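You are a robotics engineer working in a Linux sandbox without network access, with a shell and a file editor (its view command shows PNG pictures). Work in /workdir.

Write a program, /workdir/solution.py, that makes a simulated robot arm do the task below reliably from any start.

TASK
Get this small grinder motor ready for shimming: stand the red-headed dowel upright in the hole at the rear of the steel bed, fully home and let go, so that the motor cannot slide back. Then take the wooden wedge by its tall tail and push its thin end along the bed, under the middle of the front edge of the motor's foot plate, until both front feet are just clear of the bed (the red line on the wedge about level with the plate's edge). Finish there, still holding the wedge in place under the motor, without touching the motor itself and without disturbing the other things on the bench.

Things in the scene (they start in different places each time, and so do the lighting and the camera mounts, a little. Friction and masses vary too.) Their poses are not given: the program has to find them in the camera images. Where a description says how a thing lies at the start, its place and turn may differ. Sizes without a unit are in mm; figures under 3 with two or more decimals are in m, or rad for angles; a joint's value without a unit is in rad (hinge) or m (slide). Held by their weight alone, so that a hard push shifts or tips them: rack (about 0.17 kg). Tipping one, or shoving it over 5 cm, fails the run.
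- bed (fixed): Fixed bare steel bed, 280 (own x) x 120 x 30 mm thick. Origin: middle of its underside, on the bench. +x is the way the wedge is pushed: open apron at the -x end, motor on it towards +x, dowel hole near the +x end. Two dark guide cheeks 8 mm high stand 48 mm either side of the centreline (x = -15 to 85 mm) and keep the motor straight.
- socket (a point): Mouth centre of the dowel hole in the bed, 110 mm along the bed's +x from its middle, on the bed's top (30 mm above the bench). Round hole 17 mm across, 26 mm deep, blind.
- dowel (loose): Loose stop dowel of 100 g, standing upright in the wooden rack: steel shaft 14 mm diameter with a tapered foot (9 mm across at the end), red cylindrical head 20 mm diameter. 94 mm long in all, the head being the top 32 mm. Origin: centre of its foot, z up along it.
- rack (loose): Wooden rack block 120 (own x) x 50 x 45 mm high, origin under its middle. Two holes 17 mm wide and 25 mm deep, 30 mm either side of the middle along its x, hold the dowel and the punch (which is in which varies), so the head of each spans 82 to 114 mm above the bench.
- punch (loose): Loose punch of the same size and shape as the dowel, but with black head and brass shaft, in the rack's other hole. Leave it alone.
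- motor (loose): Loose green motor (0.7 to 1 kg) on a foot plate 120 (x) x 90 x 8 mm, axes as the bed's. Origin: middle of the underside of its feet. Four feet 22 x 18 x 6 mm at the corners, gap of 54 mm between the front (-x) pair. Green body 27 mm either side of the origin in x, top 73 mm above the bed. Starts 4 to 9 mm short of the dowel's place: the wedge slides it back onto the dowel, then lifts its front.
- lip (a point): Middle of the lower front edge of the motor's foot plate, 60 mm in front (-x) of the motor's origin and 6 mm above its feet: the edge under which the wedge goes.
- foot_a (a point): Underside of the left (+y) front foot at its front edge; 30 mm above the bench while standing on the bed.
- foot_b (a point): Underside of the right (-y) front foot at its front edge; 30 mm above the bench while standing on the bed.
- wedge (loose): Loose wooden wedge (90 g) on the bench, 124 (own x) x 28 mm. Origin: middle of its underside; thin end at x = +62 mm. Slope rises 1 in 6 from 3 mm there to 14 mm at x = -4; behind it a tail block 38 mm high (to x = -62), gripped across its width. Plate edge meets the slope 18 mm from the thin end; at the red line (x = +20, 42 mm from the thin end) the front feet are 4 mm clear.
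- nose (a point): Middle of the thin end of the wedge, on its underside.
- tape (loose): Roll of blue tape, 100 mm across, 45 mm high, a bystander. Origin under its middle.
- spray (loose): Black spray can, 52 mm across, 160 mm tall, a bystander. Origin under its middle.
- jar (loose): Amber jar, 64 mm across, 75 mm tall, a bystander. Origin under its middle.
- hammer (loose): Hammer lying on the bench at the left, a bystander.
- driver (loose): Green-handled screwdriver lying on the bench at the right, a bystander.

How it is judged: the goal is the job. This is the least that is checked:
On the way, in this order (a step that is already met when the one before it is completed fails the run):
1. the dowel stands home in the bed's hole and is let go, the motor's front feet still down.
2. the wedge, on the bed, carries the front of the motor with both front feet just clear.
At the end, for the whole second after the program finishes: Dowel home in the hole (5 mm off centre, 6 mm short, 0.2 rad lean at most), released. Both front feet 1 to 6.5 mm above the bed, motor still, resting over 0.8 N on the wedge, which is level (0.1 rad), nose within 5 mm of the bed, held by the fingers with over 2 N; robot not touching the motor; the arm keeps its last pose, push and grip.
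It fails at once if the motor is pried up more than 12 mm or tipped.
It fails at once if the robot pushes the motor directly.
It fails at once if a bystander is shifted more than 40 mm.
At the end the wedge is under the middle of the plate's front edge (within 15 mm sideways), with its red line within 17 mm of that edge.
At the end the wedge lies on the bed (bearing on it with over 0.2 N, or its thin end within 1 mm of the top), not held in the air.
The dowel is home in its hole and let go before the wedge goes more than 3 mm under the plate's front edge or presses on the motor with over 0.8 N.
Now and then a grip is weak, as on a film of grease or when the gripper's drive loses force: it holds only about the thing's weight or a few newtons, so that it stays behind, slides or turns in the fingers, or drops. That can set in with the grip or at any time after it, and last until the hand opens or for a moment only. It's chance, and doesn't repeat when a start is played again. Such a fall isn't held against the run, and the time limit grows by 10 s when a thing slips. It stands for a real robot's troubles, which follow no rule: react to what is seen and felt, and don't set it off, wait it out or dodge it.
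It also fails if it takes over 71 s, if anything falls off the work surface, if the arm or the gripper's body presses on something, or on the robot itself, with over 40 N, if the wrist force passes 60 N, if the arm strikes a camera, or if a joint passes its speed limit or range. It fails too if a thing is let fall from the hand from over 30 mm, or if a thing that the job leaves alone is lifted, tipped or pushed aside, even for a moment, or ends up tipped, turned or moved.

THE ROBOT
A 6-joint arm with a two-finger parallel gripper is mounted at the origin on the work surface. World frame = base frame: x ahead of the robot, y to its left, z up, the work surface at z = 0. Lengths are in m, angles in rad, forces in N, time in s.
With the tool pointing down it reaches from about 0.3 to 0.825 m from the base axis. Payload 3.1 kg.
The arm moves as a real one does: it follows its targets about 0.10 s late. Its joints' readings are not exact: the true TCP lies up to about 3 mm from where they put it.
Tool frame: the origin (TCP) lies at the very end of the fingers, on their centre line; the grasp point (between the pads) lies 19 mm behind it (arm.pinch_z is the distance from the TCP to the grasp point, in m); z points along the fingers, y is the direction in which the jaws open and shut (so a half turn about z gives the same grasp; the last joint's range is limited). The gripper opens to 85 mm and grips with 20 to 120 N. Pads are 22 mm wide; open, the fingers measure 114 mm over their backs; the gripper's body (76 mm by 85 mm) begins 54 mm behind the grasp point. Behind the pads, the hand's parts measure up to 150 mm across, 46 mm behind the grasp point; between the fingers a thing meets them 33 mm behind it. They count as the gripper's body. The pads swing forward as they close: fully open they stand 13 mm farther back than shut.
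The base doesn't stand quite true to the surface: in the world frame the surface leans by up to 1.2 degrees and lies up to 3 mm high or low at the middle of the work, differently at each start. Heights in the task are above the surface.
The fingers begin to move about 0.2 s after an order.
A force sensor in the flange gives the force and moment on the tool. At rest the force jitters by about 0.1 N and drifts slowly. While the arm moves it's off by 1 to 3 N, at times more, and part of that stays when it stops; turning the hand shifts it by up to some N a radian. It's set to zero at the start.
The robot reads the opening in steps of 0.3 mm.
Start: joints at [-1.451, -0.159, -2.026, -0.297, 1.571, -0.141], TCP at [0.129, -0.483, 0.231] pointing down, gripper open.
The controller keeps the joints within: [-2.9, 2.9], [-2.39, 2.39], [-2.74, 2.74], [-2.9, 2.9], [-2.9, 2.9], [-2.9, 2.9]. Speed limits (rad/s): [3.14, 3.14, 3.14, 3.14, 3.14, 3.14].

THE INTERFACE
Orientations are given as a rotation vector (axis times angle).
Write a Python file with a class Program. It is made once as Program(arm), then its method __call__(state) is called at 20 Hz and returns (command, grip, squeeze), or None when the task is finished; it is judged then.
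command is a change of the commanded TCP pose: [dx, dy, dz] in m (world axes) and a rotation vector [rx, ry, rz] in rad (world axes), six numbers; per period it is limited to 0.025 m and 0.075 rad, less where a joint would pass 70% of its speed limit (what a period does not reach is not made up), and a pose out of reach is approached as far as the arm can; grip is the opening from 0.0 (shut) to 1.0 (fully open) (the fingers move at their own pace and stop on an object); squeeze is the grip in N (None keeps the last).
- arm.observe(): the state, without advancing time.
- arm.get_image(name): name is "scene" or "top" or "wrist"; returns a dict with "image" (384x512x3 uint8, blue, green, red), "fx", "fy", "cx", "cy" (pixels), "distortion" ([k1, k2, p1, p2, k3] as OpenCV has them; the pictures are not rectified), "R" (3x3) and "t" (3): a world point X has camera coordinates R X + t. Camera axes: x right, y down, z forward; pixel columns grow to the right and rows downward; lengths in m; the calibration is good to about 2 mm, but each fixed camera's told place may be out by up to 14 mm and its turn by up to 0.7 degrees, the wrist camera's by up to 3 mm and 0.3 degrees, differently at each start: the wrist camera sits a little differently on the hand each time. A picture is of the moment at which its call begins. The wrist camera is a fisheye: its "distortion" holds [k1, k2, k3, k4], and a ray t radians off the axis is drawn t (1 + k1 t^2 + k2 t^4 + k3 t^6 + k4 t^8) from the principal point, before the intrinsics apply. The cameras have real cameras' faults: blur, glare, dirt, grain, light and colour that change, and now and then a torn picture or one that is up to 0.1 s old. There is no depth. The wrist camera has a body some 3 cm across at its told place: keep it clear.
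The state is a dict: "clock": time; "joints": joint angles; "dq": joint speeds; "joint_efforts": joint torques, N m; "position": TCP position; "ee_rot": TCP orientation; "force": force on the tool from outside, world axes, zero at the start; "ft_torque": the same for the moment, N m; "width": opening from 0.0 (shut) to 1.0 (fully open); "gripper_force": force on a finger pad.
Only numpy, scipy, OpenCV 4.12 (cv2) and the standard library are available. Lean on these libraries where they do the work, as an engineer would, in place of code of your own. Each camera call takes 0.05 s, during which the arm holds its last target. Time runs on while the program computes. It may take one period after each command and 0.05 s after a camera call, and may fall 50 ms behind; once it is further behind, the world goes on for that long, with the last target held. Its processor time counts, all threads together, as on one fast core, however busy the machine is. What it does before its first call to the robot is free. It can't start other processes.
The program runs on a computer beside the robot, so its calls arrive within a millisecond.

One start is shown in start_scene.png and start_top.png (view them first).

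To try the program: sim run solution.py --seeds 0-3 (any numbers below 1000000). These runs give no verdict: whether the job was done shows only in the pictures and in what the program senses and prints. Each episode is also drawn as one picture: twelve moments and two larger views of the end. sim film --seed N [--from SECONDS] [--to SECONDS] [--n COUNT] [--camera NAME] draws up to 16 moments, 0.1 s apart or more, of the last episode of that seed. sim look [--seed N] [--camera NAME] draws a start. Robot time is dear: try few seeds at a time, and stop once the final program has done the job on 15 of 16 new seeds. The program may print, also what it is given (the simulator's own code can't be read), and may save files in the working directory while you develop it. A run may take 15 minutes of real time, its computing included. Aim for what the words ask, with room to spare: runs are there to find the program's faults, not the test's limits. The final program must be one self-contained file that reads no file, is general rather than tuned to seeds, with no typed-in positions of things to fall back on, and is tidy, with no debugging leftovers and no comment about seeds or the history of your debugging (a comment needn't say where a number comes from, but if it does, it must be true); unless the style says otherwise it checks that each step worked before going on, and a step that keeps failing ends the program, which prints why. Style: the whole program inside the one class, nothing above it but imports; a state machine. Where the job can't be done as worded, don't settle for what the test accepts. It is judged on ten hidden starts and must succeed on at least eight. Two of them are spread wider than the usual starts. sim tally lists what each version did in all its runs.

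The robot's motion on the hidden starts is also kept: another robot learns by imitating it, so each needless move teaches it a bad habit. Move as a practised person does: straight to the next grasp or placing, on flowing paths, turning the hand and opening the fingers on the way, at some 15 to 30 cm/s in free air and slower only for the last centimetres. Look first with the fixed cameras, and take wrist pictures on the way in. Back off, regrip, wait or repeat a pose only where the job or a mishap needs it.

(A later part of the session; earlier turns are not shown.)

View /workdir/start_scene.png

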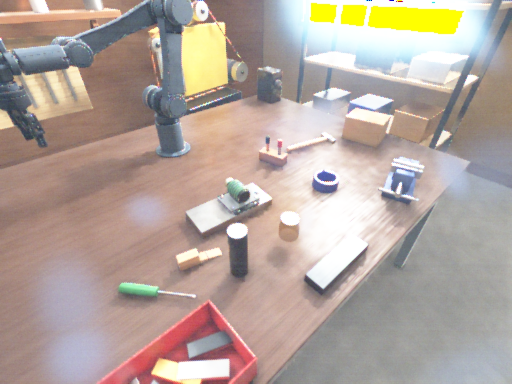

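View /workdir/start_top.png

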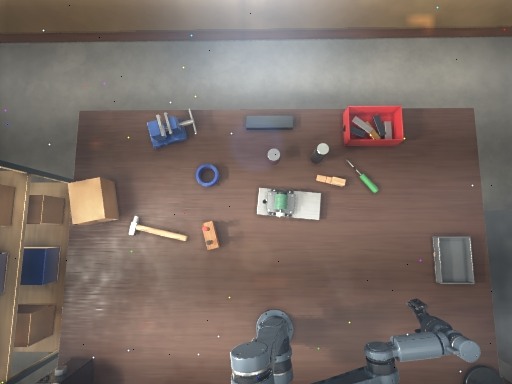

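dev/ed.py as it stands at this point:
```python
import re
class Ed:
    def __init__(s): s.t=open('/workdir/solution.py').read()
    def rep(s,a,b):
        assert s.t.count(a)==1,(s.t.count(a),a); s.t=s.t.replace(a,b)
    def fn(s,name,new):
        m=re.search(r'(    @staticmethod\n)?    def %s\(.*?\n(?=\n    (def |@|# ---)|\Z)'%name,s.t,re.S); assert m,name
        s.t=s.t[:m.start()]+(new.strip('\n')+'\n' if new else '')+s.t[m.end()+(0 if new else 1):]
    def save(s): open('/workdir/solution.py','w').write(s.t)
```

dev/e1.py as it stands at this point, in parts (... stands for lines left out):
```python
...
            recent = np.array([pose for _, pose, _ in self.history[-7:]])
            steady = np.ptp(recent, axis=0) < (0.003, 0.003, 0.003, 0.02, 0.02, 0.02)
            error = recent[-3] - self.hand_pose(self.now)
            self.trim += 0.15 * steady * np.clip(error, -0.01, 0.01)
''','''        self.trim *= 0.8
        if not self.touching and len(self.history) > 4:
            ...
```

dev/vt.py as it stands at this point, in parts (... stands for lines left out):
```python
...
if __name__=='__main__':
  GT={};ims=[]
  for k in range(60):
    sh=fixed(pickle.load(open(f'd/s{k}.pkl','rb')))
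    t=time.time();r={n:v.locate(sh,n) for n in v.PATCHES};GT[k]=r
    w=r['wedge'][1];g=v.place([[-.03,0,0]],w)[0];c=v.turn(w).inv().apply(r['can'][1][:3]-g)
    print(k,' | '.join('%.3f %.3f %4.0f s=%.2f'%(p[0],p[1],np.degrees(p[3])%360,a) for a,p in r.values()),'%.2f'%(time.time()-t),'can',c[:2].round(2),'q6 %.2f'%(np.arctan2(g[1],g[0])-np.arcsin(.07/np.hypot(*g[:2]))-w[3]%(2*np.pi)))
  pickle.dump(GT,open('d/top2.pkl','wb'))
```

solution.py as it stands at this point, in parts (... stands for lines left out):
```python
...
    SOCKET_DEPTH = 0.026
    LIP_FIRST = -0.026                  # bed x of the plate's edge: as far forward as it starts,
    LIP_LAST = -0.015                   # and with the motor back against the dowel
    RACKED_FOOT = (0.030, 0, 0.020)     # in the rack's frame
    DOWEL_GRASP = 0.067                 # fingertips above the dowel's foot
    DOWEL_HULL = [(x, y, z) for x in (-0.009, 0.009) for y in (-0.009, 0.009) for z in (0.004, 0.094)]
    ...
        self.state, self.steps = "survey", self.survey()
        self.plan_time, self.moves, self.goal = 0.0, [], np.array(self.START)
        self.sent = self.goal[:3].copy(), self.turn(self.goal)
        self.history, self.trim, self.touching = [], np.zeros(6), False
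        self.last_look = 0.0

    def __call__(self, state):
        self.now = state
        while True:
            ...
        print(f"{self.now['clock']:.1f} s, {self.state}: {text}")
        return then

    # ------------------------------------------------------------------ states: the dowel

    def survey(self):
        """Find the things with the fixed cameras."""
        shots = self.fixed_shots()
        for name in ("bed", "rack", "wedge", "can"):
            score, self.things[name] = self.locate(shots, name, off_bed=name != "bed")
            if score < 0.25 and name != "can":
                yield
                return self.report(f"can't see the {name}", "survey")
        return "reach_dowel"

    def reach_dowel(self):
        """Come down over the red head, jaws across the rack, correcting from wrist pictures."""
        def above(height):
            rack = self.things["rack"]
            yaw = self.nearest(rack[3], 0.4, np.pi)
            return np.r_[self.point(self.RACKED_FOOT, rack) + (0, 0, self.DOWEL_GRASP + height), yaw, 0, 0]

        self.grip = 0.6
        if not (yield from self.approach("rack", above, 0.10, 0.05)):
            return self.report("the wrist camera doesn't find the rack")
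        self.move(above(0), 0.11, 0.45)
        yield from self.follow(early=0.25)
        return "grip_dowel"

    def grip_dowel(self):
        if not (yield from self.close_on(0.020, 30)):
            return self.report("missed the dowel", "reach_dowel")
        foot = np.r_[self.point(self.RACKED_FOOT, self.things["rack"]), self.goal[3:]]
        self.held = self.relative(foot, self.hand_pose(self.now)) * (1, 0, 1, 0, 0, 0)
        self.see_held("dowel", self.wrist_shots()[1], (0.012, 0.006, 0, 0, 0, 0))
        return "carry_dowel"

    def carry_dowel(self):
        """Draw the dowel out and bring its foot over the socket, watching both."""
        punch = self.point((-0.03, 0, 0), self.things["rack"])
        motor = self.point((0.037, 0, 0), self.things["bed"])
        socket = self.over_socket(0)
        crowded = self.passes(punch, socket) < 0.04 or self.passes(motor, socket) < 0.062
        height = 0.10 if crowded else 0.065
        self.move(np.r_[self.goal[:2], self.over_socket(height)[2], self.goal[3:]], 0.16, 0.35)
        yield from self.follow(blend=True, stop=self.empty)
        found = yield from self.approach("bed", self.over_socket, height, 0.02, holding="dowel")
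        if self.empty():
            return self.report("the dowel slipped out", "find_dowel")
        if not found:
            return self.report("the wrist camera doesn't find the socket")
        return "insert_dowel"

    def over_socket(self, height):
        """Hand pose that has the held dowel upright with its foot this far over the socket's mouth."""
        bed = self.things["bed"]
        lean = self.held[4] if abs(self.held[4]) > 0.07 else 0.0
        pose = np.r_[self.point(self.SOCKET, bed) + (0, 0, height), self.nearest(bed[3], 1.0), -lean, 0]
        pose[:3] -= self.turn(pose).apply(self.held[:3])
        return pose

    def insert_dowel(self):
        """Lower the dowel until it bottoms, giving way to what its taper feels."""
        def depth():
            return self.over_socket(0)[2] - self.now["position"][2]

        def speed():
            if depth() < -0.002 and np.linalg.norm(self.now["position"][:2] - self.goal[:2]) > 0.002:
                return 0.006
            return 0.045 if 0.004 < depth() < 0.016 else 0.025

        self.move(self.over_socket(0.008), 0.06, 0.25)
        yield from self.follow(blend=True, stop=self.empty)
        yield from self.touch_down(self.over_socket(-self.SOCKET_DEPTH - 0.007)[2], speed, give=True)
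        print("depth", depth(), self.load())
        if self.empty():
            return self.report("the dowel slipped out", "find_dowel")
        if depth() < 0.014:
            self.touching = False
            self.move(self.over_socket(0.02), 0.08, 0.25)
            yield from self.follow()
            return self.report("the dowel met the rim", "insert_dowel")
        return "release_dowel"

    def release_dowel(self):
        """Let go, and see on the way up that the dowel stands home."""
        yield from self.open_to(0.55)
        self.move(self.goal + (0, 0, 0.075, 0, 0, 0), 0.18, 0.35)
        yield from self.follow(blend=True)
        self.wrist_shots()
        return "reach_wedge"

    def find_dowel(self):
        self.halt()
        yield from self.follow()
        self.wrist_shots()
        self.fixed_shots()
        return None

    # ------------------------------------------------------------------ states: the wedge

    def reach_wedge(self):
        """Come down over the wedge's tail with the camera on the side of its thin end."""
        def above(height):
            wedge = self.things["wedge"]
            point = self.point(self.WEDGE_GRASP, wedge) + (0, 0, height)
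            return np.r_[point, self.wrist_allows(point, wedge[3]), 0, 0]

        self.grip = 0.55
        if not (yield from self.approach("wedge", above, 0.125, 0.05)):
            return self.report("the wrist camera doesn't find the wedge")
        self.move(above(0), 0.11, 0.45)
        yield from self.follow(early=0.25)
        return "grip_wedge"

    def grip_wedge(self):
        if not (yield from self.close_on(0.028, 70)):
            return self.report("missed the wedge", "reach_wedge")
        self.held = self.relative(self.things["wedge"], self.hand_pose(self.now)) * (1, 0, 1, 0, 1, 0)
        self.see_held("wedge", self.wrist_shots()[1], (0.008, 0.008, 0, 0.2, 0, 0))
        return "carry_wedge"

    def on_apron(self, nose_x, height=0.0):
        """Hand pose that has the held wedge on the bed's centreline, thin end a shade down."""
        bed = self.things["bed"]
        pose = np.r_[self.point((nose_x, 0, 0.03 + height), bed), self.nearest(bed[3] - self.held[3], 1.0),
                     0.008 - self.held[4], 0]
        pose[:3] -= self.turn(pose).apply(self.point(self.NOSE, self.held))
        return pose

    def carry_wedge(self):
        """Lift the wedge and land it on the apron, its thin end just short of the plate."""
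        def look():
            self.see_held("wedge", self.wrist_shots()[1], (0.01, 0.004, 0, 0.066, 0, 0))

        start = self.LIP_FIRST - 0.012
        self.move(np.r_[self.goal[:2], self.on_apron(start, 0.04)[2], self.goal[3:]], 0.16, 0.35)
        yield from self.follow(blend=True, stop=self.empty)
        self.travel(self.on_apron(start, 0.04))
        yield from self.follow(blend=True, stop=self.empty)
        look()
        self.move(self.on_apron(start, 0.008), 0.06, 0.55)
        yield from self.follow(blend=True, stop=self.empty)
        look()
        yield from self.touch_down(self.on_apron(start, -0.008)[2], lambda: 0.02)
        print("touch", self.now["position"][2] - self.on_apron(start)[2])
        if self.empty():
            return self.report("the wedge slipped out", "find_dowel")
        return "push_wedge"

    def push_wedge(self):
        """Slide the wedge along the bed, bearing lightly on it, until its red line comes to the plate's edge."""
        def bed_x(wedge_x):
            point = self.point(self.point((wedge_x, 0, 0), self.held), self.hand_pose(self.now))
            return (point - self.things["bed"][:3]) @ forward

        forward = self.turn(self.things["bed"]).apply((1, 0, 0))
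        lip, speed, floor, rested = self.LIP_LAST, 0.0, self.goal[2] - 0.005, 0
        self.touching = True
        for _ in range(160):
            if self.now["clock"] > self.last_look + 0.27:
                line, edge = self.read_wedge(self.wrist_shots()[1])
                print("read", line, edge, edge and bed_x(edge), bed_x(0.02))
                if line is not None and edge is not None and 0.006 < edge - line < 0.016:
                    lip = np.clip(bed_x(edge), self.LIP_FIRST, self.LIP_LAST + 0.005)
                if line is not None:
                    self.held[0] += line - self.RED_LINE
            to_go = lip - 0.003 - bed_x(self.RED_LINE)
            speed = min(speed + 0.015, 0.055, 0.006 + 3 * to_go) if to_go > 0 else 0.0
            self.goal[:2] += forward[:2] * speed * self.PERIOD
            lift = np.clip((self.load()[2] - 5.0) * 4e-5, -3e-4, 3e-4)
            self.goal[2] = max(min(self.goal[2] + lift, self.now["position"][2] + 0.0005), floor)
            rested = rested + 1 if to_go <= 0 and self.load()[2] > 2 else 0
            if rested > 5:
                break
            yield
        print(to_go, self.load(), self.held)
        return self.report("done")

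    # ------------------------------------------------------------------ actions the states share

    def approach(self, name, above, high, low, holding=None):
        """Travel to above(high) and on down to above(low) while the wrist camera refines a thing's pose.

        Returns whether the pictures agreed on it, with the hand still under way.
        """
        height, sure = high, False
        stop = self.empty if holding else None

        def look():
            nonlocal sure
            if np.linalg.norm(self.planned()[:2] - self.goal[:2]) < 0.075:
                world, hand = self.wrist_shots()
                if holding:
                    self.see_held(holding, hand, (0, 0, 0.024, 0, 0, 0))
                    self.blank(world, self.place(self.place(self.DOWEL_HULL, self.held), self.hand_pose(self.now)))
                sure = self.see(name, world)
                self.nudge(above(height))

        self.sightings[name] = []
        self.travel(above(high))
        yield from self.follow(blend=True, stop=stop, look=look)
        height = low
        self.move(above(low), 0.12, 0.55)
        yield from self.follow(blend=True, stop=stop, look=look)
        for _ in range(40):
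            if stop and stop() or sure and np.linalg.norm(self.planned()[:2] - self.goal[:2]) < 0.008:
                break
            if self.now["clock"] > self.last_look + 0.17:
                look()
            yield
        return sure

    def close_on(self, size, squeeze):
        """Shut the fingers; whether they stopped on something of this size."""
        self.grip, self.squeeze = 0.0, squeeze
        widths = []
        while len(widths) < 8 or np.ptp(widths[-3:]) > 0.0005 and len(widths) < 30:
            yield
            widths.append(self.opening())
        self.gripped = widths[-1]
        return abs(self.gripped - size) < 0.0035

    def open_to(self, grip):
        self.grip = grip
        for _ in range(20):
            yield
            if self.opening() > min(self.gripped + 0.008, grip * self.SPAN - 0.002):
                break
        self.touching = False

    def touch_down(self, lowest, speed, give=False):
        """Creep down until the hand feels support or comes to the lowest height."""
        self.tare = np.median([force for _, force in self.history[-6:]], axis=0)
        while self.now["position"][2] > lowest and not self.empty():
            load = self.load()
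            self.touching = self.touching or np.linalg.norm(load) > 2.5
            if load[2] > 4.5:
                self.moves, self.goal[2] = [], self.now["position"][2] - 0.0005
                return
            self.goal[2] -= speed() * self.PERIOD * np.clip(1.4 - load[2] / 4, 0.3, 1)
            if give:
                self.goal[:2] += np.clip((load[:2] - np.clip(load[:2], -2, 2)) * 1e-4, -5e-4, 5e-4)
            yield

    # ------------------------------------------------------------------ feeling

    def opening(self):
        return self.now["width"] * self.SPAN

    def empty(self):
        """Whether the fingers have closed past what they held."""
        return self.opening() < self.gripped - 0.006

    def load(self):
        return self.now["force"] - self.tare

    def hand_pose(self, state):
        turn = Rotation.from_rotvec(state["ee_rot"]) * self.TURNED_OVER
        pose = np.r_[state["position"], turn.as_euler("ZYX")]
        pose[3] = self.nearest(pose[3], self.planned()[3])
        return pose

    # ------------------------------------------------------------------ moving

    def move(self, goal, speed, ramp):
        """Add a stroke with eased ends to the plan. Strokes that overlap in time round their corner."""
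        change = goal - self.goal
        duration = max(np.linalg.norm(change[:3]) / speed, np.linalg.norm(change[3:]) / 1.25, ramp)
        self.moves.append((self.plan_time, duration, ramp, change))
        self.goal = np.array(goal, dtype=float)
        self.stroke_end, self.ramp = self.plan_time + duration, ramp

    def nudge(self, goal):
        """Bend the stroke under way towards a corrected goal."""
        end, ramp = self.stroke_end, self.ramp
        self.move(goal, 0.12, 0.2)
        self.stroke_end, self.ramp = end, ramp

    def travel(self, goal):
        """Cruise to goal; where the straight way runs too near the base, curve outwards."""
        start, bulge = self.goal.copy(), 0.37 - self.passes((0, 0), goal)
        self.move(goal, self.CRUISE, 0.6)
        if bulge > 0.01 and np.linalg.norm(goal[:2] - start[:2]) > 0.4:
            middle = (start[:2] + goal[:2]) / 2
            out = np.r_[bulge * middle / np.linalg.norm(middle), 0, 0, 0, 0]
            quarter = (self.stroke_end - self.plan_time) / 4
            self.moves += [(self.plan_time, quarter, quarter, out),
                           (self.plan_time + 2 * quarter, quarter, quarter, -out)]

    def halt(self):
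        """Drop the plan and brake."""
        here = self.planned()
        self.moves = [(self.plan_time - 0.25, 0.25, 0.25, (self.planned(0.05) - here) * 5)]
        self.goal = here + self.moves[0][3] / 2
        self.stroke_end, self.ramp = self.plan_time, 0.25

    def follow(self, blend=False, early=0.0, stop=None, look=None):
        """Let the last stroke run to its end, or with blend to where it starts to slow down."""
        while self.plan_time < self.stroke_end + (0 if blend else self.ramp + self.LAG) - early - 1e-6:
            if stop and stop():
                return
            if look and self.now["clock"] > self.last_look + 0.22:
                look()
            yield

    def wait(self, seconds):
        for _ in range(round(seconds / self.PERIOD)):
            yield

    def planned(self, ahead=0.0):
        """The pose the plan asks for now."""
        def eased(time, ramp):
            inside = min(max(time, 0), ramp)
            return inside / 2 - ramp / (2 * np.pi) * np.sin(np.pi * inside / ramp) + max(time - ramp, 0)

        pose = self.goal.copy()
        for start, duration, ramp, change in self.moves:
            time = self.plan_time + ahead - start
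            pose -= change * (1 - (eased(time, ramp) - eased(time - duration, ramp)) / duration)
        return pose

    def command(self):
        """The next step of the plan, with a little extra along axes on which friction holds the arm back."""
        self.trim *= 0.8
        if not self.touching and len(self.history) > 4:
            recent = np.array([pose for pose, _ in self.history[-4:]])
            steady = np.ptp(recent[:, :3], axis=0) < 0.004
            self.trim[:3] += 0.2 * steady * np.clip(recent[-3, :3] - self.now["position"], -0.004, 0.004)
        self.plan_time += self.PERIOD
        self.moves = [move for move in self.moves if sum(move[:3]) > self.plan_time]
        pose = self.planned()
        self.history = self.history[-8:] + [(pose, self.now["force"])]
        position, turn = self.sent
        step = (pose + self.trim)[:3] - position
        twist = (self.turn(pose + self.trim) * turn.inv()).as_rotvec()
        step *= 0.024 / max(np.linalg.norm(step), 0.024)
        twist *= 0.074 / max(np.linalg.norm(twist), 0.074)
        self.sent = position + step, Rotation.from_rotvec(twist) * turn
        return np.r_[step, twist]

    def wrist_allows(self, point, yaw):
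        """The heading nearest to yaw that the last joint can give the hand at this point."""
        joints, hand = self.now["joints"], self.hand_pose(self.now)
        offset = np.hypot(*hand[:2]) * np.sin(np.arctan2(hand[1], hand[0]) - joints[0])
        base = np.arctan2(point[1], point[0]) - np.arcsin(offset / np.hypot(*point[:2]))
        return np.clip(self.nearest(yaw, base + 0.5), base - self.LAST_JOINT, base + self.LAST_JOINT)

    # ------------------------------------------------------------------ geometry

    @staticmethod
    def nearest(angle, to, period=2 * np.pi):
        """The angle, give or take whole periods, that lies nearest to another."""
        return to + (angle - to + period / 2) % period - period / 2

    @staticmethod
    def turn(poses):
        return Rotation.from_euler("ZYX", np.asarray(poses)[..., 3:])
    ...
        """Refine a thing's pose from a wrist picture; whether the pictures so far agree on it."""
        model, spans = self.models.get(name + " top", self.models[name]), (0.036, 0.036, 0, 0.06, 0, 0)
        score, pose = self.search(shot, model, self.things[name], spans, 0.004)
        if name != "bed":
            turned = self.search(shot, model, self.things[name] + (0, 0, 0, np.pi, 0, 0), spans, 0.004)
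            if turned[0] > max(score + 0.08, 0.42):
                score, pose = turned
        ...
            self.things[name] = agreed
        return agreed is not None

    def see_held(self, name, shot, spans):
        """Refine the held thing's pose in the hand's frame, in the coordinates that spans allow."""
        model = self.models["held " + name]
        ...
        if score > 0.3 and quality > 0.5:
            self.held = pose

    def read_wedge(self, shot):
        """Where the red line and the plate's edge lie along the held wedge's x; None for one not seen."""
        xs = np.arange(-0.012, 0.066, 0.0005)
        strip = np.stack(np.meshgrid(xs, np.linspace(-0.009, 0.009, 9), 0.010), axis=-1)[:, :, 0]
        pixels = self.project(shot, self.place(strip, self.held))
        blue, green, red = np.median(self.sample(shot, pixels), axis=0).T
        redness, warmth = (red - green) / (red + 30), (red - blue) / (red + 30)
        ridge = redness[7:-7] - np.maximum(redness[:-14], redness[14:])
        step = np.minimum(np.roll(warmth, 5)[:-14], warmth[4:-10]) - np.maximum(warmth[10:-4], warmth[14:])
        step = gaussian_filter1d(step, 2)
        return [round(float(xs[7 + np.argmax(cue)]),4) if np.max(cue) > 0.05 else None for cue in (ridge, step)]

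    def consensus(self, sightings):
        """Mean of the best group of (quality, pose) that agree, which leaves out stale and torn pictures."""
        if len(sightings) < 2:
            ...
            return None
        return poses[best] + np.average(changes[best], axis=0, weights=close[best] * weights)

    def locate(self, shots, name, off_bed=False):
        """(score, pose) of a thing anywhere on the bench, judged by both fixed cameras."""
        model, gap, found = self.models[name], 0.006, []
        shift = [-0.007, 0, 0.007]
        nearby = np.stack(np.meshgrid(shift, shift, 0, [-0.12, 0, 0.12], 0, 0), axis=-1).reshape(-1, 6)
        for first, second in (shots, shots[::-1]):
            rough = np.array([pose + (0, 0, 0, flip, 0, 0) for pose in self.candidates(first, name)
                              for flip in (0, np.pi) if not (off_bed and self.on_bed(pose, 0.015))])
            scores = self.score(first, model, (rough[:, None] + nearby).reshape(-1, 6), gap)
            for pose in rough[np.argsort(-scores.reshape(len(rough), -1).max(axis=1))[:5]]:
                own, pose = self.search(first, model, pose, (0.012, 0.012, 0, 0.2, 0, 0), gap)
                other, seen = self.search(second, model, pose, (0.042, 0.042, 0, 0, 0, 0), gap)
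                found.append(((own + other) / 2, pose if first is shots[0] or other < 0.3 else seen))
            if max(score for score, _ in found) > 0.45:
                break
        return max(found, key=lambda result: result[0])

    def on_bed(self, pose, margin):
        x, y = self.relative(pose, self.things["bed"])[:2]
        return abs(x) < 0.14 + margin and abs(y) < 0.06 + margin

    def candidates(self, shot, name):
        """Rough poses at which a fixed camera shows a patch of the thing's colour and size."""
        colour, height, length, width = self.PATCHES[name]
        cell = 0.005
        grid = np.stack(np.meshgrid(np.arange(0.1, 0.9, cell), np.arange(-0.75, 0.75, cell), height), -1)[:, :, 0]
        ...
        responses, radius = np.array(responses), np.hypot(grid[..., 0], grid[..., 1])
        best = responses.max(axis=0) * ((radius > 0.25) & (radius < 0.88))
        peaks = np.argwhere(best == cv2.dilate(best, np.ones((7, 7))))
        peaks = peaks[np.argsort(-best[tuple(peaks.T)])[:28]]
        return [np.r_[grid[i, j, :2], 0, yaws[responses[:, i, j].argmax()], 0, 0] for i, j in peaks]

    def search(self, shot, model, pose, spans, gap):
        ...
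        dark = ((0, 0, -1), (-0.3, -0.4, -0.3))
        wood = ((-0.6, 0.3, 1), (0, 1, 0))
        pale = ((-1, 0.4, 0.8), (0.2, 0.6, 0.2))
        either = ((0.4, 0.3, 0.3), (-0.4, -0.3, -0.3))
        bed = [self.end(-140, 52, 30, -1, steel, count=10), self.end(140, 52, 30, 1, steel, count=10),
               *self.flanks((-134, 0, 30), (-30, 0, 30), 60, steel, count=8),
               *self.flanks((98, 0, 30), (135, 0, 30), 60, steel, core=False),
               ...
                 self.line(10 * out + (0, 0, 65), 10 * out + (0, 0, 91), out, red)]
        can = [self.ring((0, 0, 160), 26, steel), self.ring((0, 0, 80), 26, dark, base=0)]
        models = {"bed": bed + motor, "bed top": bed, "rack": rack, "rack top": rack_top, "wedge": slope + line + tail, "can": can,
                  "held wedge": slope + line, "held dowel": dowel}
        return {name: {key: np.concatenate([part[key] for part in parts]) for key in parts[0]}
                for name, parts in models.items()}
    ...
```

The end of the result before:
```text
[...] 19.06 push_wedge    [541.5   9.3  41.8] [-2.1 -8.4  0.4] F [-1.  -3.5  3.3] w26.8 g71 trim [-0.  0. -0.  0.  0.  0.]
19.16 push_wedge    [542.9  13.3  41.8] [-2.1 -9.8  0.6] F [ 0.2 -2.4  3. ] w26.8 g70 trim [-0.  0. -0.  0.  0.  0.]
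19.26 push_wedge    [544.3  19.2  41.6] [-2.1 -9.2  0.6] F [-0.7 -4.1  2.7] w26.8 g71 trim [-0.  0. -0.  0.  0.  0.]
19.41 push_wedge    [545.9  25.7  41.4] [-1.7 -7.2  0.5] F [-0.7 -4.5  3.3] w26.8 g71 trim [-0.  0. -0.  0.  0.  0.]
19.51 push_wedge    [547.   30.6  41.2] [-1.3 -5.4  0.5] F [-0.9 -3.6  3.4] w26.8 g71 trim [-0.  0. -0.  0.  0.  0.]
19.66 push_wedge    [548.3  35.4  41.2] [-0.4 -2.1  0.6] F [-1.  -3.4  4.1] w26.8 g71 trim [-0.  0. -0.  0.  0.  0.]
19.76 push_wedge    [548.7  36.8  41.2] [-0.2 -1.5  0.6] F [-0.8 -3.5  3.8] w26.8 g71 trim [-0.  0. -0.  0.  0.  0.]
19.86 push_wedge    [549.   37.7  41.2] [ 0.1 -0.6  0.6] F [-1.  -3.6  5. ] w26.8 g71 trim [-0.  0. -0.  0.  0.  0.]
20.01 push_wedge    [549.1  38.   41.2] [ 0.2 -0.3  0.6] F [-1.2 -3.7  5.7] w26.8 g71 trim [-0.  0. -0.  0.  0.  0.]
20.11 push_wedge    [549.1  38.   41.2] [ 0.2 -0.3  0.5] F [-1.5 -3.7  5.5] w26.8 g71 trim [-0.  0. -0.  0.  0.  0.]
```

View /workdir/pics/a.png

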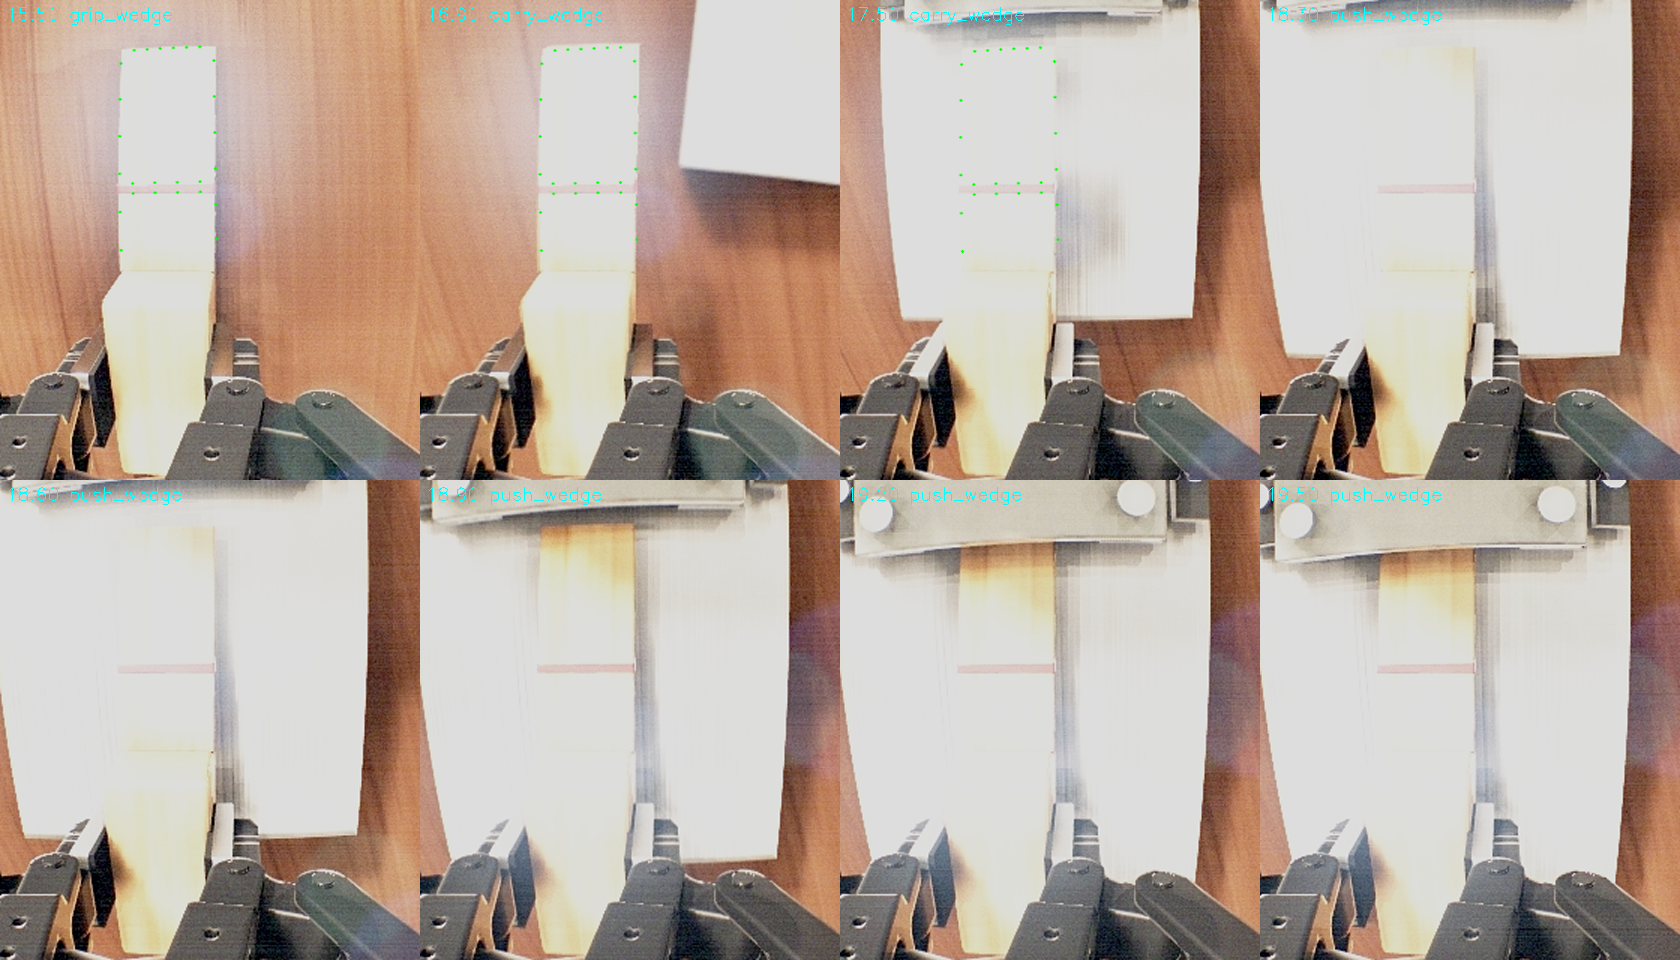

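```bash
cd /workdir; cat > dev/e3.py <<'E'
from ed import Ed
e=Ed()
a=e.t.index('    # ------------------------------------------------------------------ states: the dowel');b=e.t.index('    # ------------------------------------------------------------------ feeling')
e.t=e.t[:a]+'''    # ------------------------------------------------------------------ states: the dowel

    def survey(self):
        """Find the things with the fixed cameras."""
        shots = self.fixed_shots()
        for name in ("bed", "rack", "wedge", "can"):
            score, self.things[name] = self.locate(shots, name, off_bed=name != "bed")
            if score < 0.25 and name != "can":
                yield
                return self.report(f"can't see the {name}", "survey")
        return "take_dowel"

    def take_dowel(self):
        """Come down over the red head with the jaws across the rack, and grip it."""
        def above(height):
            rack = self.things["rack"]
            point = self.point(self.RACKED_FOOT, rack) + np.r_[self.head_offset, self.DOWEL_GRASP + height]
            return np.r_[point, self.nearest(rack[3], 0.4, np.pi), 0, 0]

        self.grip = 0.6
        if not (yield from self.approach("rack", above, 0.10, 0.05)):
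            return self.report("the wrist camera doesn't find the rack")
        if not (yield from self.pick(above(0), 0.020, 30)):
            return self.report("missed the dowel", "find_dowel")
        x, _, z = self.turn(self.goal).inv().apply(
            self.point(self.RACKED_FOOT, self.things["rack"]) - self.now["position"])
        self.held = np.array([x, 0, z, 0, -x / 0.078 if self.head_offset.any() else 0, 0])
        self.see_held("dowel", self.wrist_shots()[1], (0.012, 0.006, 0, 0, 0, 0))
        return "carry_dowel"

    def carry_dowel(self):
        """Lift the dowel clear and bring its foot over the socket, watching both."""
        self.heading = self.socket_heading()
        socket, motor = self.over_socket(0), self.point((0.037, 0, 0), self.things["bed"])
        crowded = self.passes(self.punch(), socket) < 0.04 or self.passes(motor, socket) < 0.062
        height = 0.105 if crowded or abs(self.held[4]) > 0.3 else 0.065
        yield from self.rise(self.over_socket(height)[2], stop=self.empty)
        found = yield from self.approach("bed", self.over_socket, height, 0.02, holding=True)
        if self.empty():
            return self.report("the dowel slipped out", "find_dowel")
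        if not found:
            return self.report("the wrist camera doesn't find the socket")
        return "insert_dowel"

    def insert_dowel(self):
        """Lower the dowel until it bottoms, giving way to what its taper feels."""
        def depth():
            return self.over_socket(0)[2] - self.now["position"][2]

        def speed():
            if depth() < -0.002 and np.linalg.norm(self.now["position"][:2] - self.goal[:2]) > 0.002:
                return 0.006
            return 0.045 if 0.004 < depth() < 0.016 else 0.025

        aim = self.AIMS[(self.entries["insert_dowel"] - 1) % len(self.AIMS)]
        self.move(self.over_socket(0.008, aim), 0.06, 0.25)
        yield from self.follow(blend=True, stop=self.empty)
        yield from self.touch_down(self.over_socket(-self.SOCKET_DEPTH - 0.008)[2], speed, give=True)
        if self.empty():
            return self.report("the dowel slipped out", "find_dowel")
        if not 0.021 < depth() < 0.033:
            self.see_held("dowel", self.wrist_shots()[1], (0, 0, 0.03, 0, 0, 0))
        if depth() > 0.014:
            return "release_dowel"
        self.report("the dowel met the rim")
        self.touching = False
        self.move(self.over_socket(0.018), 0.08, 0.25)
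        yield from self.follow(stop=self.empty, look=self.see_socket)
        return "insert_dowel"

    def release_dowel(self):
        """Let go, and see on the way up that the dowel stands home."""
        yield from self.let_go()
        yield from self.rise(self.goal[2] + 0.08)
        for _ in range(3):
            if self.standing(self.wrist_shots()[0], self.HOME_FOOT, "bed") is not None:
                return "take_wedge"
            yield from self.wait(0.1)
        return self.report("the dowel isn't seen in the socket", "find_dowel")

    def find_dowel(self):
        """See where the dowel went: back into the rack, into the socket, or onto its side."""
        for shots in self.look_around():
            if shots is None:
                yield
                continue
            if self.standing(shots[0], self.HOME_FOOT, "bed") is not None:
                return self.report("the dowel stands in the socket", "take_wedge")
            offset = self.standing(shots[0], self.RACKED_FOOT, "rack")
            if offset is not None:
                self.head_offset = offset * (np.linalg.norm(offset) > 0.004)
                return self.report("the dowel stands in the rack", "take_dowel")
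            if self.relocate(shots, "fallen dowel"):
                return self.report("the dowel lies on its side", "take_fallen_dowel")
        return self.report("the dowel can't be found")

    def take_fallen_dowel(self):
        """Grip the lying dowel's head with the hand leaning back, so that leaning it forward stands it up."""
        def above(height, lean=0.0):
            dowel = self.things["fallen dowel"]
            point = self.point((0.006, 0, 0.010 + height), dowel)
            return np.r_[point, self.wrist_allows(point, dowel[3]), -lean, 0]

        self.grip = 0.45
        if not (yield from self.approach("fallen dowel", above, 0.14, 0.11)):
            return self.report("the wrist camera doesn't find the dowel", "find_dowel")
        dowel = self.things["fallen dowel"]
        lean = min(0.75, np.arctan2(self.RADIAL_LEAN, abs(np.cos(dowel[3] - np.arctan2(dowel[1], dowel[0])))))
        self.move(above(0.06, lean), 0.12, 0.4)
        yield from self.follow(blend=True)
        self.move(above(0.012, lean), 0.08, 0.4)
        yield from self.follow(blend=True, stop=self.bumped)
        yield from self.touch_down(above(-0.010)[2], lambda: 0.02)
        surface = self.now["position"][2] + 0.002 * np.cos(lean) - 0.011 * np.sin(lean)
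        self.touching = False
        if not (yield from self.pick(self.goal + (0, 0, 0.003, 0, 0, 0), 0.020, 70)):
            return self.report("missed the dowel", "find_dowel")
        foot = np.r_[self.point((0.078, 0, 0), dowel)[:2], surface + 0.0065, self.goal[3], 0.058 - np.pi / 2, 0]
        self.held = self.relative(foot, self.hand_pose(self.now)) * (1, 0, 1, 0, 1, 0)
        self.see_held("dowel", self.wrist_shots()[1], (0.012, 0.006, 0, 0, 0, 0))
        return "carry_dowel"

    def punch(self):
        return self.point((-0.030, 0, 0), self.things["rack"])

    def socket_heading(self):
        """The hand's heading at the socket: the bed's, unless the hand must lean and needs room for it."""
        bed = self.things["bed"]
        heading, socket = self.nearest(bed[3], 1.0), self.point(self.SOCKET, bed)[:2]
        if abs(self.held[4]) < 0.3:
            return heading
        headings = heading + np.linspace(-0.9, 0.9, 13)
        ways = np.c_[np.cos(headings), np.sin(headings)]
        room = np.linalg.norm(socket + 0.12 * ways - self.punch()[:2], axis=1)
        radial = abs(ways @ socket / np.linalg.norm(socket) * np.tan(self.held[4]))
        return headings[np.argmax(np.minimum(room, 0.12) - np.maximum(radial - self.RADIAL_LEAN, 0) - 0.01 * radial)]

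    def over_socket(self, height, aim=(0, 0)):
        """Hand pose that has the held dowel upright with its foot this far over the socket's mouth."""
        point = self.point(self.SOCKET + np.r_[aim, height], self.things["bed"])
        pose = np.r_[point, self.heading, -self.held[4], 0]
        pose[:3] -= self.turn(pose).apply(self.held[:3])
        return pose

    # ------------------------------------------------------------------ states: the wedge

    def take_wedge(self):
        """Come down over the wedge's tail with the camera on the side of its thin end, and grip it."""
        def above(height):
            wedge = self.things["wedge"]
            point = self.point(self.WEDGE_GRASP, wedge) + (0, 0, height)
            pose = np.r_[point, self.wrist_allows(point, wedge[3]), 0, 0]
            # Roll away from the spray can if the knuckles would come within 15 mm of it.
            x, y = self.relative(self.things["can"], pose)[:2]
            room = np.hypot(max(abs(x) - 0.015, 0), max(abs(y) - 0.072, 0)) - 0.026
            pose[5] = np.sign(y) * np.clip((0.015 - room) / 0.08, 0, 0.25)
            return pose

        self.grip = 0.55
        high = 0.17 if self.passes(self.things["can"], above(0)) < 0.085 else 0.125
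        if not (yield from self.approach("wedge", above, high, 0.055)):
            return self.report("the wrist camera doesn't find the wedge", "find_wedge")
        if not (yield from self.pick(above(0), 0.028, 70)):
            return self.report("missed the wedge", "find_wedge")
        self.note_wedge_grip()
        return "carry_wedge"

    def carry_wedge(self):
        """Lift the wedge and land it on the apron, its thin end just short of the plate."""
        start = self.LIP_FIRST - 0.012
        height = 0.09 if self.passes(self.things["can"], self.on_apron(start)) < 0.115 else 0.04
        yield from self.rise(self.on_apron(start, height)[2], stop=self.empty)
        self.travel(self.on_apron(start, height))
        yield from self.follow(blend=True, stop=self.empty)
        if not self.empty():
            self.see_wedge_turn(self.wrist_shots()[1])
            self.move(self.on_apron(start, 0.007), 0.08, 0.6)
            yield from self.follow(blend=True, stop=self.empty)
        landed = yield from self.touch_down(self.on_apron(start, -0.011)[2], lambda: 0.02)
        if self.empty():
            return self.report("the wedge slipped out", "find_wedge")
        if not landed or self.now["position"][2] > self.on_apron(start, 0.003)[2] or abs(self.held[4]) > 0.1:
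            return self.report("the wedge has moved in the fingers", "regrip_wedge")
        return "push_wedge"

    def push_wedge(self):
        """Slide the wedge along the bed, bearing lightly on it, until its red line comes to the plate's edge."""
        def bed_x(wedge_x):
            point = self.point(self.point((wedge_x, 0, 0), self.held), self.hand_pose(self.now))
            return (point - self.things["bed"][:3]) @ forward

        forward = self.turn(self.things["bed"]).apply((1, 0, 0))
        lip, gripped_at, floor = self.LIP_LAST, self.held[0], self.goal[2] - 0.005
        speed, settled, gap = 0.0, 0, None
        self.touching = True
        for _ in range(140):
            if self.now["clock"] > self.last_look + 0.27 or settled == 5:
                line, edge = self.read_wedge(self.wrist_shots()[1])
                gap = None if edge is None else edge - (self.RED_LINE if line is None else line)
                if gap is not None and 0.006 < gap < 0.016:
                    lip = np.clip(bed_x(edge), self.LIP_FIRST, self.LIP_LAST + 0.005)
                if line is not None:
                    self.held[0] += line - self.RED_LINE
            if self.held[0] < gripped_at - 0.005 or self.now["gripper_force"] < 10:
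                return self.report("the wedge slides in the fingers", "regrip_wedge")
            if self.load() @ forward < -25:
                return self.report("the wedge is jammed short of its mark")
            to_go = lip - 0.003 - bed_x(self.RED_LINE)
            speed = min(speed + 0.015, 0.055, 0.006 + 3 * to_go) if to_go > 0 else 0.0
            self.goal[:2] += forward[:2] * speed * self.PERIOD
            lift = np.clip((self.load()[2] - 5.0) * 4e-5, -3e-4, 3e-4)
            self.goal[2] = max(min(self.goal[2] + lift, self.now["position"][2] + 0.0005), floor)
            settled = settled + 1 if to_go <= 0 and self.load()[2] > 2 else 0
            if settled > 6:
                if gap is not None and gap > 0.012:
                    return self.report(f"the plate's edge is still {gap * 1000:.0f} mm beyond the red line")
                return self.report("done: dowel home, wedge held at its red line")
            yield
        return self.report("the wedge doesn't settle at its mark")

    def regrip_wedge(self):
        """Let the wedge lie on the bed and take its tail afresh."""
        hand, bed = self.hand_pose(self.now), self.things["bed"]
        self.moves, self.goal[:3] = [], hand[:3]
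        wedge = np.r_[self.point(self.held[:3], hand)[:2], bed[2] + 0.028, hand[3] + self.held[3], 0, 0]
        self.things["wedge"] = wedge
        yield from self.let_go()
        self.move(np.r_[self.point(self.WEDGE_GRASP, wedge), wedge[3:]], 0.06, 0.25)
        yield from self.follow()
        self.tare = self.steady_force()
        if not (yield from self.pick(self.goal, 0.028, 70)):
            return self.report("missed the wedge", "find_wedge")
        self.note_wedge_grip()
        return "push_wedge"

    def find_wedge(self):
        """See where the wedge went."""
        for shots in self.look_around():
            if shots is None:
                yield
            elif self.relocate(shots, "wedge"):
                return self.report("found the wedge", "take_wedge")
        return self.report("the wedge can't be found")

    def note_wedge_grip(self):
        """Work out how the wedge, still lying where it was seen, sits in the fingers."""
        self.held = self.relative(self.things["wedge"], self.hand_pose(self.now)) * (1, 0, 1, 0, 1, 0)
        self.see_held("wedge", self.wrist_shots()[1], (0.008, 0.008, 0, 0.2, 0, 0))

    def on_apron(self, nose_x, height=0.0):
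        """Hand pose that has the held wedge on the bed's centreline, thin end a shade down."""
        bed = self.things["bed"]
        pose = np.r_[self.point((nose_x, 0, 0.03 + height), bed), self.nearest(bed[3] - self.held[3], 1.0),
                     0.008 - self.held[4], 0]
        pose[:3] -= self.turn(pose).apply(self.point(self.NOSE, self.held))
        return pose

    # ------------------------------------------------------------------ actions the states share

    def approach(self, name, above, high, low, holding=False):
        """Travel to above(high) and on down to above(low) while the wrist camera refines a thing's pose.

        Returns whether the pictures agreed on it, with the hand still under way.
        """
        def off_line():
            return np.linalg.norm(self.planned()[:2] - self.goal[:2])

        def stop():
            return holding and self.empty()

        def look():
            nonlocal sure
            if off_line() < 0.075:
                sure = self.see_socket() if holding else self.see(name, self.wrist_shots()[0])
                self.nudge(above(height))

        height, sure = high, False
        self.sightings[name] = []
        if stop():
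            return False
        if np.linalg.norm(above(0)[:2] - self.goal[:2]) > 0.03:
            if self.goal[2] < above(high)[2] - 0.02:
                yield from self.rise(above(high)[2], stop)
            self.travel(above(high))
            yield from self.follow(blend=True, stop=stop, look=look)
        height = low
        self.move(above(low), 0.12, 0.55)
        yield from self.follow(blend=True, stop=stop, look=look)
        for _ in range(40):
            if stop() or sure and off_line() < 0.008:
                break
            if self.now["clock"] > self.last_look + 0.17:
                look()
            yield
        return sure

    def rise(self, z, stop=None):
        """Go straight up, handing over to the next stroke as this one slows down."""
        self.move(np.r_[self.goal[:2], z, self.goal[3:]], 0.17, 0.35)
        yield from self.follow(blend=True, stop=stop)

    def pick(self, pose, size, squeeze):
        """Go the last of the way and shut the fingers; whether they stopped on something of this size."""
        self.move(pose, 0.11, 0.45 if abs(pose[2] - self.goal[2]) > 0.01 else 0.15)
        yield from self.follow(early=0.25, stop=self.bumped)
        if self.bumped():
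            return False
        self.grip, self.squeeze = 0.0, squeeze
        widths = []
        while len(widths) < 8 or np.ptp(widths[-3:]) > 0.0005 and len(widths) < 40:
            yield
            widths.append(self.opening())
        self.gripped = widths[-1]
        return abs(self.gripped - size) < 0.005

    def let_go(self):
        self.grip = 0.55
        for _ in range(20):
            yield
            if self.opening() > self.gripped + 0.008:
                break
        self.touching = False

    def touch_down(self, lowest, speed, give=False):
        """Creep down until the hand feels support (True) or comes to the lowest height (False)."""
        self.tare = self.steady_force()
        while self.now["position"][2] > lowest and self.goal[2] > lowest - 0.02 and not self.empty():
            load = self.load()
            self.touching = self.touching or np.linalg.norm(load) > 2.5
            if load[2] > 4.5:
                self.moves, self.goal[2] = [], self.now["position"][2] - 0.0005
                return True
            self.goal[2] -= speed() * self.PERIOD * np.clip(1.4 - load[2] / 4, 0.3, 1)
            if give:
                self.goal[:2] += np.clip((load[:2] - np.clip(load[:2], -2, 2)) * 1e-4, -5e-4, 5e-4)
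            yield
        return False

    def look_around(self):
        """After a mishap, give sets of pictures from ever wider views, and None in each period between."""
        self.halt()
        self.grip, self.touching = 0.6, False
        spot = self.now["position"]
        self.move(np.r_[spot[:2], max(spot[2] + 0.03, 0.11), self.goal[3:]], 0.2, 0.35)
        yield from self.follow()
        yield [self.wrist_shots()[0]]
        for radius in (np.hypot(*spot[:2]), 0.34):
            yield from self.rise(0.25)
            self.travel(np.r_[spot[:2] * radius / np.hypot(*spot[:2]), 0.25, self.goal[3], 0, 0])
            yield from self.follow()
            yield [self.wrist_shots()[0], *self.fixed_shots()]

'''+e.t[b:]
e.fn('empty','''
    def empty(self):
        """Whether the fingers have closed past what they held."""
        return self.grip == 0 and self.opening() < self.gripped - 0.007

    def steady_force(self):
        return np.median([force for _, force in self.history[-6:]], axis=0)

    def bumped(self):
        """Whether something has just begun to hold the hand up."""
        return self.now["force"][2] - self.history[0][1][2] > 10
''')
e.rep('''    TRIES = 4
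''','''    TRIES = 6
    SWAY = 0.012                        # s^2: how far the base joint trails, per unit of acceleration
    RADIAL_LEAN = 0.55                  # tangent of the most the hand may lean along the arm
''')
e.rep('''    RACKED_FOOT =''','''    HOME_FOOT = (0.110, 0, 0.004)
    AIMS = ((0, 0), (0, 0), (0.004, 0), (-0.004, 0), (0, 0.004), (0, -0.004))    # on successive tries
    RACKED_FOOT =''')
e.rep('''               "can":''','''               "fallen dowel": ((0, -1, 1), 0.015, 0.024, 0.024),
               "can":''')
e.rep('''        self.last_look = 0.0
''','''        self.last_look = 0.0
        self.head_offset = np.zeros(2)
''')
e.rep('''        self.trim *= 0.8''','''        self.trim *= 0.88''')
e.rep('0.2 * steady','0.1 * steady')
e.rep('''        step = (pose + self.trim)[:3] - position
        twist = (self.turn(pose + self.trim) * turn.inv()).as_rotvec()
''','''        across = np.array([-pose[1], pose[0], 0]) / np.hypot(*pose[:2])
        acceleration = (self.planned(0.1) + self.planned(-0.1) - 2 * pose)[:3] / 0.1 ** 2
        step = pose[:3] + self.trim + self.SWAY * (acceleration @ across) * across - position
        twist = (self.turn(pose) * turn.inv()).as_rotvec()
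''')
e.rep('self.trim[:3] +=','self.trim +=')
e.rep('[], np.zeros(6), False','[], np.zeros(3), False')
e.rep('if sum(move[:3]) > self.plan_time]','if sum(move[:3]) > self.plan_time - 0.1]')
e.rep('with a little extra along axes on which friction holds the arm back','with a little extra against joint friction and the base joint\'s sway')
e.rep('''    def see_held(''','''    def see_socket(self):
        """Refine the bed's pose and how far the held dowel has slid; whether the bed's is agreed."""
        world, hand = self.wrist_shots()
        self.see_held("dowel", hand, (0, 0, 0.024, 0, 0, 0))
        self.blank(world, self.place(self.place(self.DOWEL_HULL, self.held), self.hand_pose(self.now)))
        return self.see("bed", world)

    def standing(self, shot, foot, name):
        """How far the red head is from upright over a foot point of a thing; None if it isn't there."""
        upright = np.r_[self.point(foot, self.things[name]), 0, 0, 0]
        score, pose = self.search(shot, self.models["head"], upright, (0.012, 0.012, 0, 0, 0, 0), 0.002)
        return (pose - upright)[:2] if score > 0.3 else None

    def relocate(self, shots, name):
        """Look for a dropped thing on the bench or the bed; whether it was found."""
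        score, pose = self.locate(shots, name)
        if score > 0.36:
            self.things[name] = pose
        return score > 0.36

    def see_wedge_turn(self, shot):
        """Notice if the carried wedge has swung about the pads, and refine its place in the fingers."""
        pivot, pitches = np.array([0, 0, 0.012]), np.r_[0, np.arange(-0.4, 0.85, 0.1)]
        poses = np.tile(self.held, (len(pitches), 1))
        poses[:, :3] = pivot + Rotation.from_euler("y", pitches[:, None]).apply(self.held[:3] - pivot)
        poses[:, 4] += pitches
        scores = self.score(shot, self.models["wedge"], poses, 0.002)
        if scores.max() > max(scores[0] + 0.15, 0.35):
            self.held = poses[scores.argmax()]
        self.see_held("wedge", shot, (0.01, 0.004, 0, 0.066, 0, 0))

    def see_held(''')
e.fn('read_wedge','''
    def read_wedge(self, shot):
        """Where the red line and the plate's edge lie along the held wedge's x; None for one not seen."""
        xs = np.arange(-0.006, 0.058, 0.0005)
        strip = np.stack(np.meshgrid(xs, np.linspace(-0.009, 0.009, 9), 0.010), axis=-1)[:, :, 0]
        blue, green, red = np.median(self.sample(shot, self.project(shot, self.place(strip, self.held))), axis=0).T
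        redness, warmth = (red - 1.5 * green + 0.5 * blue) / (red + 30), (red - blue) / (red + 30)
        middle = xs[14:-7]
        ridge = (redness[14:-7] - np.maximum(redness[7:-14], redness[21:])) * (middle < self.RED_LINE + 0.004)
        step = np.minimum(warmth[:-21], warmth[11:-10]) - np.maximum(warmth[17:-4], warmth[21:])
        cues = (gaussian_filter1d(cue, 1.5) for cue in (ridge, step))
        return [middle[cue.argmax()] if cue.max() > 0.05 else None for cue in cues]
''')
e.fn('locate','''
    def locate(self, shots, name, off_bed=False):
        """(score, pose) of a thing anywhere on the bench, judged by the two cameras that show it best."""
        model, gap, found = self.models[name], 0.004 if name == "fallen dowel" else 0.006, []
        shift = [-0.007, 0, 0.007]
        nearby = np.stack(np.meshgrid(shift, shift, 0, [-0.12, 0, 0.12], 0, 0), axis=-1).reshape(-1, 6)
        for shot in shots:
            rough = self.candidates(shot, name)
            if "bed" in self.things and name != "bed":
                rough[:, 2] = self.things["bed"][2]
                on_bed = self.on_bed(rough)
                rough[on_bed, 2] += 0.03
                rough = rough[~(on_bed & off_bed)]
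            scores = self.score(shot, model, (rough[:, None] + nearby).reshape(-1, 6), gap)
            for pose in rough[np.argsort(-scores.reshape(len(rough), -1).max(axis=1))[:5]]:
                own = self.search(shot, model, pose, (0.012, 0.012, 0, 0.2, 0, 0), gap)
                views = [own if other is shot else self.search(other, model, own[1], (0.042, 0.042, 0, 0, 0, 0), gap)
                         for other in shots]
                score = np.mean(sorted(score for score, _ in views)[-2:])
                found.append((score, next((pose for score, pose in views if score > 0.3), own[1])))
            if max(score for score, _ in found) > 0.45:
                break
        return max(found, key=lambda result: result[0])
''')
e.fn('on_bed','''
    def on_bed(self, poses):
        bed = self.things["bed"]
        return (abs(self.turn(bed).inv().apply(poses[:, :3] - bed[:3])[:, :2]) < (0.145, 0.065)).all(axis=1)
''')
e.rep('''        return [np.r_[grid[i, j, :2], 0, yaws[responses[:, i, j].argmax()], 0, 0] for i, j in peaks]''','''        turns = np.arange(0, 2 * np.pi, np.pi / 8) if name == "fallen dowel" else (0, np.pi)
        return np.array([np.r_[grid[i, j, :2], 0, yaws[responses[:, i, j].argmax()] + turn, 0, 0]
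                         for i, j in peaks[:56 // len(turns) + 4] for turn in turns])''')
e.rep('tuple(peaks.T)])[:28]]','tuple(peaks.T)])]')
e.rep('a fixed camera shows a patch','a picture shows a patch')
e.rep('''        can = [''','''        head = [self.ring((0, 0, 94), 10, red, count=20, base=62)]
        fallen = [self.end(-16, 5, 12, -1, red, count=4), self.end(16, 8, 10, 1, red, count=4),
                  *self.flanks((-12, 0, 11), (12, 0, 10), 10, red, depth=8),
                  *self.flanks((22, 0, 10), (66, 0, 7), 7, ((1, 0.3, -1), (0, 0, -0.7)), depth=6, count=8)]
        can = [''')
e.rep('''"held dowel": dowel}''','''"held dowel": dowel, "head": head, "fallen dowel": fallen}''')
e.rep('''        either = ((0.4, 0.3, 0.3), (-0.4, -0.3, -0.3))
''','')
e.rep('''        if name != "bed":
            turned''','''        if name in ("rack", "wedge"):
            turned''')
e.save()
E
cd dev; python3 e3.py; cd ..
python3 - <<'E'
s=open('dev/wrap.txt').read()
s=s.replace("    def enter(s,n):","""    def standing(s,shot,foot,name):
        r=Base.standing(s,shot,foot,name);s.trace.append('[%s %.2f]'%(name,s.lastscore));return r
    def locate(s,shots,name,**k):
        r=Base.locate(s,shots,name,**k)
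        if s.state!='survey': print('locate',name,len(shots),round(r[0],2),r[1].round(3))
        return r
    def touch_down(s,lowest,*a,**k):
        r=yield from Base.touch_down(s,lowest,*a,**k);s.trace.append('(%s %.1f)'%(r,1e3*(s.now['position'][2]-lowest)));return r
    def read_wedge(s,shot):
        r=Base.read_wedge(s,shot);s.reads=getattr(s,'reads',[])+['/'.join('-' if a is None else '%.0f'%(a*1e3) for a in r)];return r
    def enter(s,n):""")
s=s.replace("print('ID',h)","print(' '.join(getattr(s,'reads',[])),(st['force']-getattr(s,'tare',0)).round(1));print('ID',h)")
open('dev/wrap.txt','w').write(s)
E
cat > dev/loc.py <<'E'
import pickle,cv2,numpy as np,time,sys,glob
sys.path.insert(0,'/workdir');import solution
G=pickle.load(open('d/top2.pkl','rb'))
for k in range(60):
    p=solution.Program(None);o=pickle.load(open(f'd/s{k}.pkl','rb'))
    sh=[dict(o[n][0],image=cv2.GaussianBlur(np.median([c['image'] for c in o[n]],0).astype('f4'),None,.6)) for n in('top','scene')];t=time.time();out=''
    for n in ("bed", "rack", "wedge", "can"):
        s,q=p.locate(sh,n,off_bed=n!='bed');p.things[n]=q;g=G[k][n][1]
        if np.hypot(*(q-g[0:1]*0)[:2]-g[:2])>.012 or (n!='can' and abs(p.nearest(q[3]-g[3],0))>.2) or s<.42: out+=' %s %.2f %s'%(n,s,q[[0,1,3]].round(3))
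    if out: print(k,out,'%.2f'%(time.time()-t))
E
OMP_NUM_THREADS=1 python3 dev/loc.py
```

```text
4  can 0.50 [ 0.705 -0.21   0.033] 0.67
6  can 0.49 [ 0.73  -0.154  2.975] 0.56
7  rack 0.43 [0.569 0.402 2.9  ] 0.63
8  can 0.49 [ 0.747 -0.222  3.008] 0.50
21  can 0.37 [ 0.701  0.287 -0.167] 0.64
33  rack 0.42 [0.413 0.467 3.142] 0.60
35  can 0.50 [ 0.711 -0.215  2.908] 0.69
39  can 0.44 [ 0.761 -0.184  2.975] 0.74
40  rack 0.42 [0.458 0.303 6.001] 0.86
45  rack 0.42 [0.562 0.275 3.108] 0.71
52  rack 0.48 [0.483 0.389 3.142] 0.63
56  rack 0.42 [0.451 0.399 3.383] 0.62
59  rack 0.41 [0.505 0.41  0.275] 0.80
```

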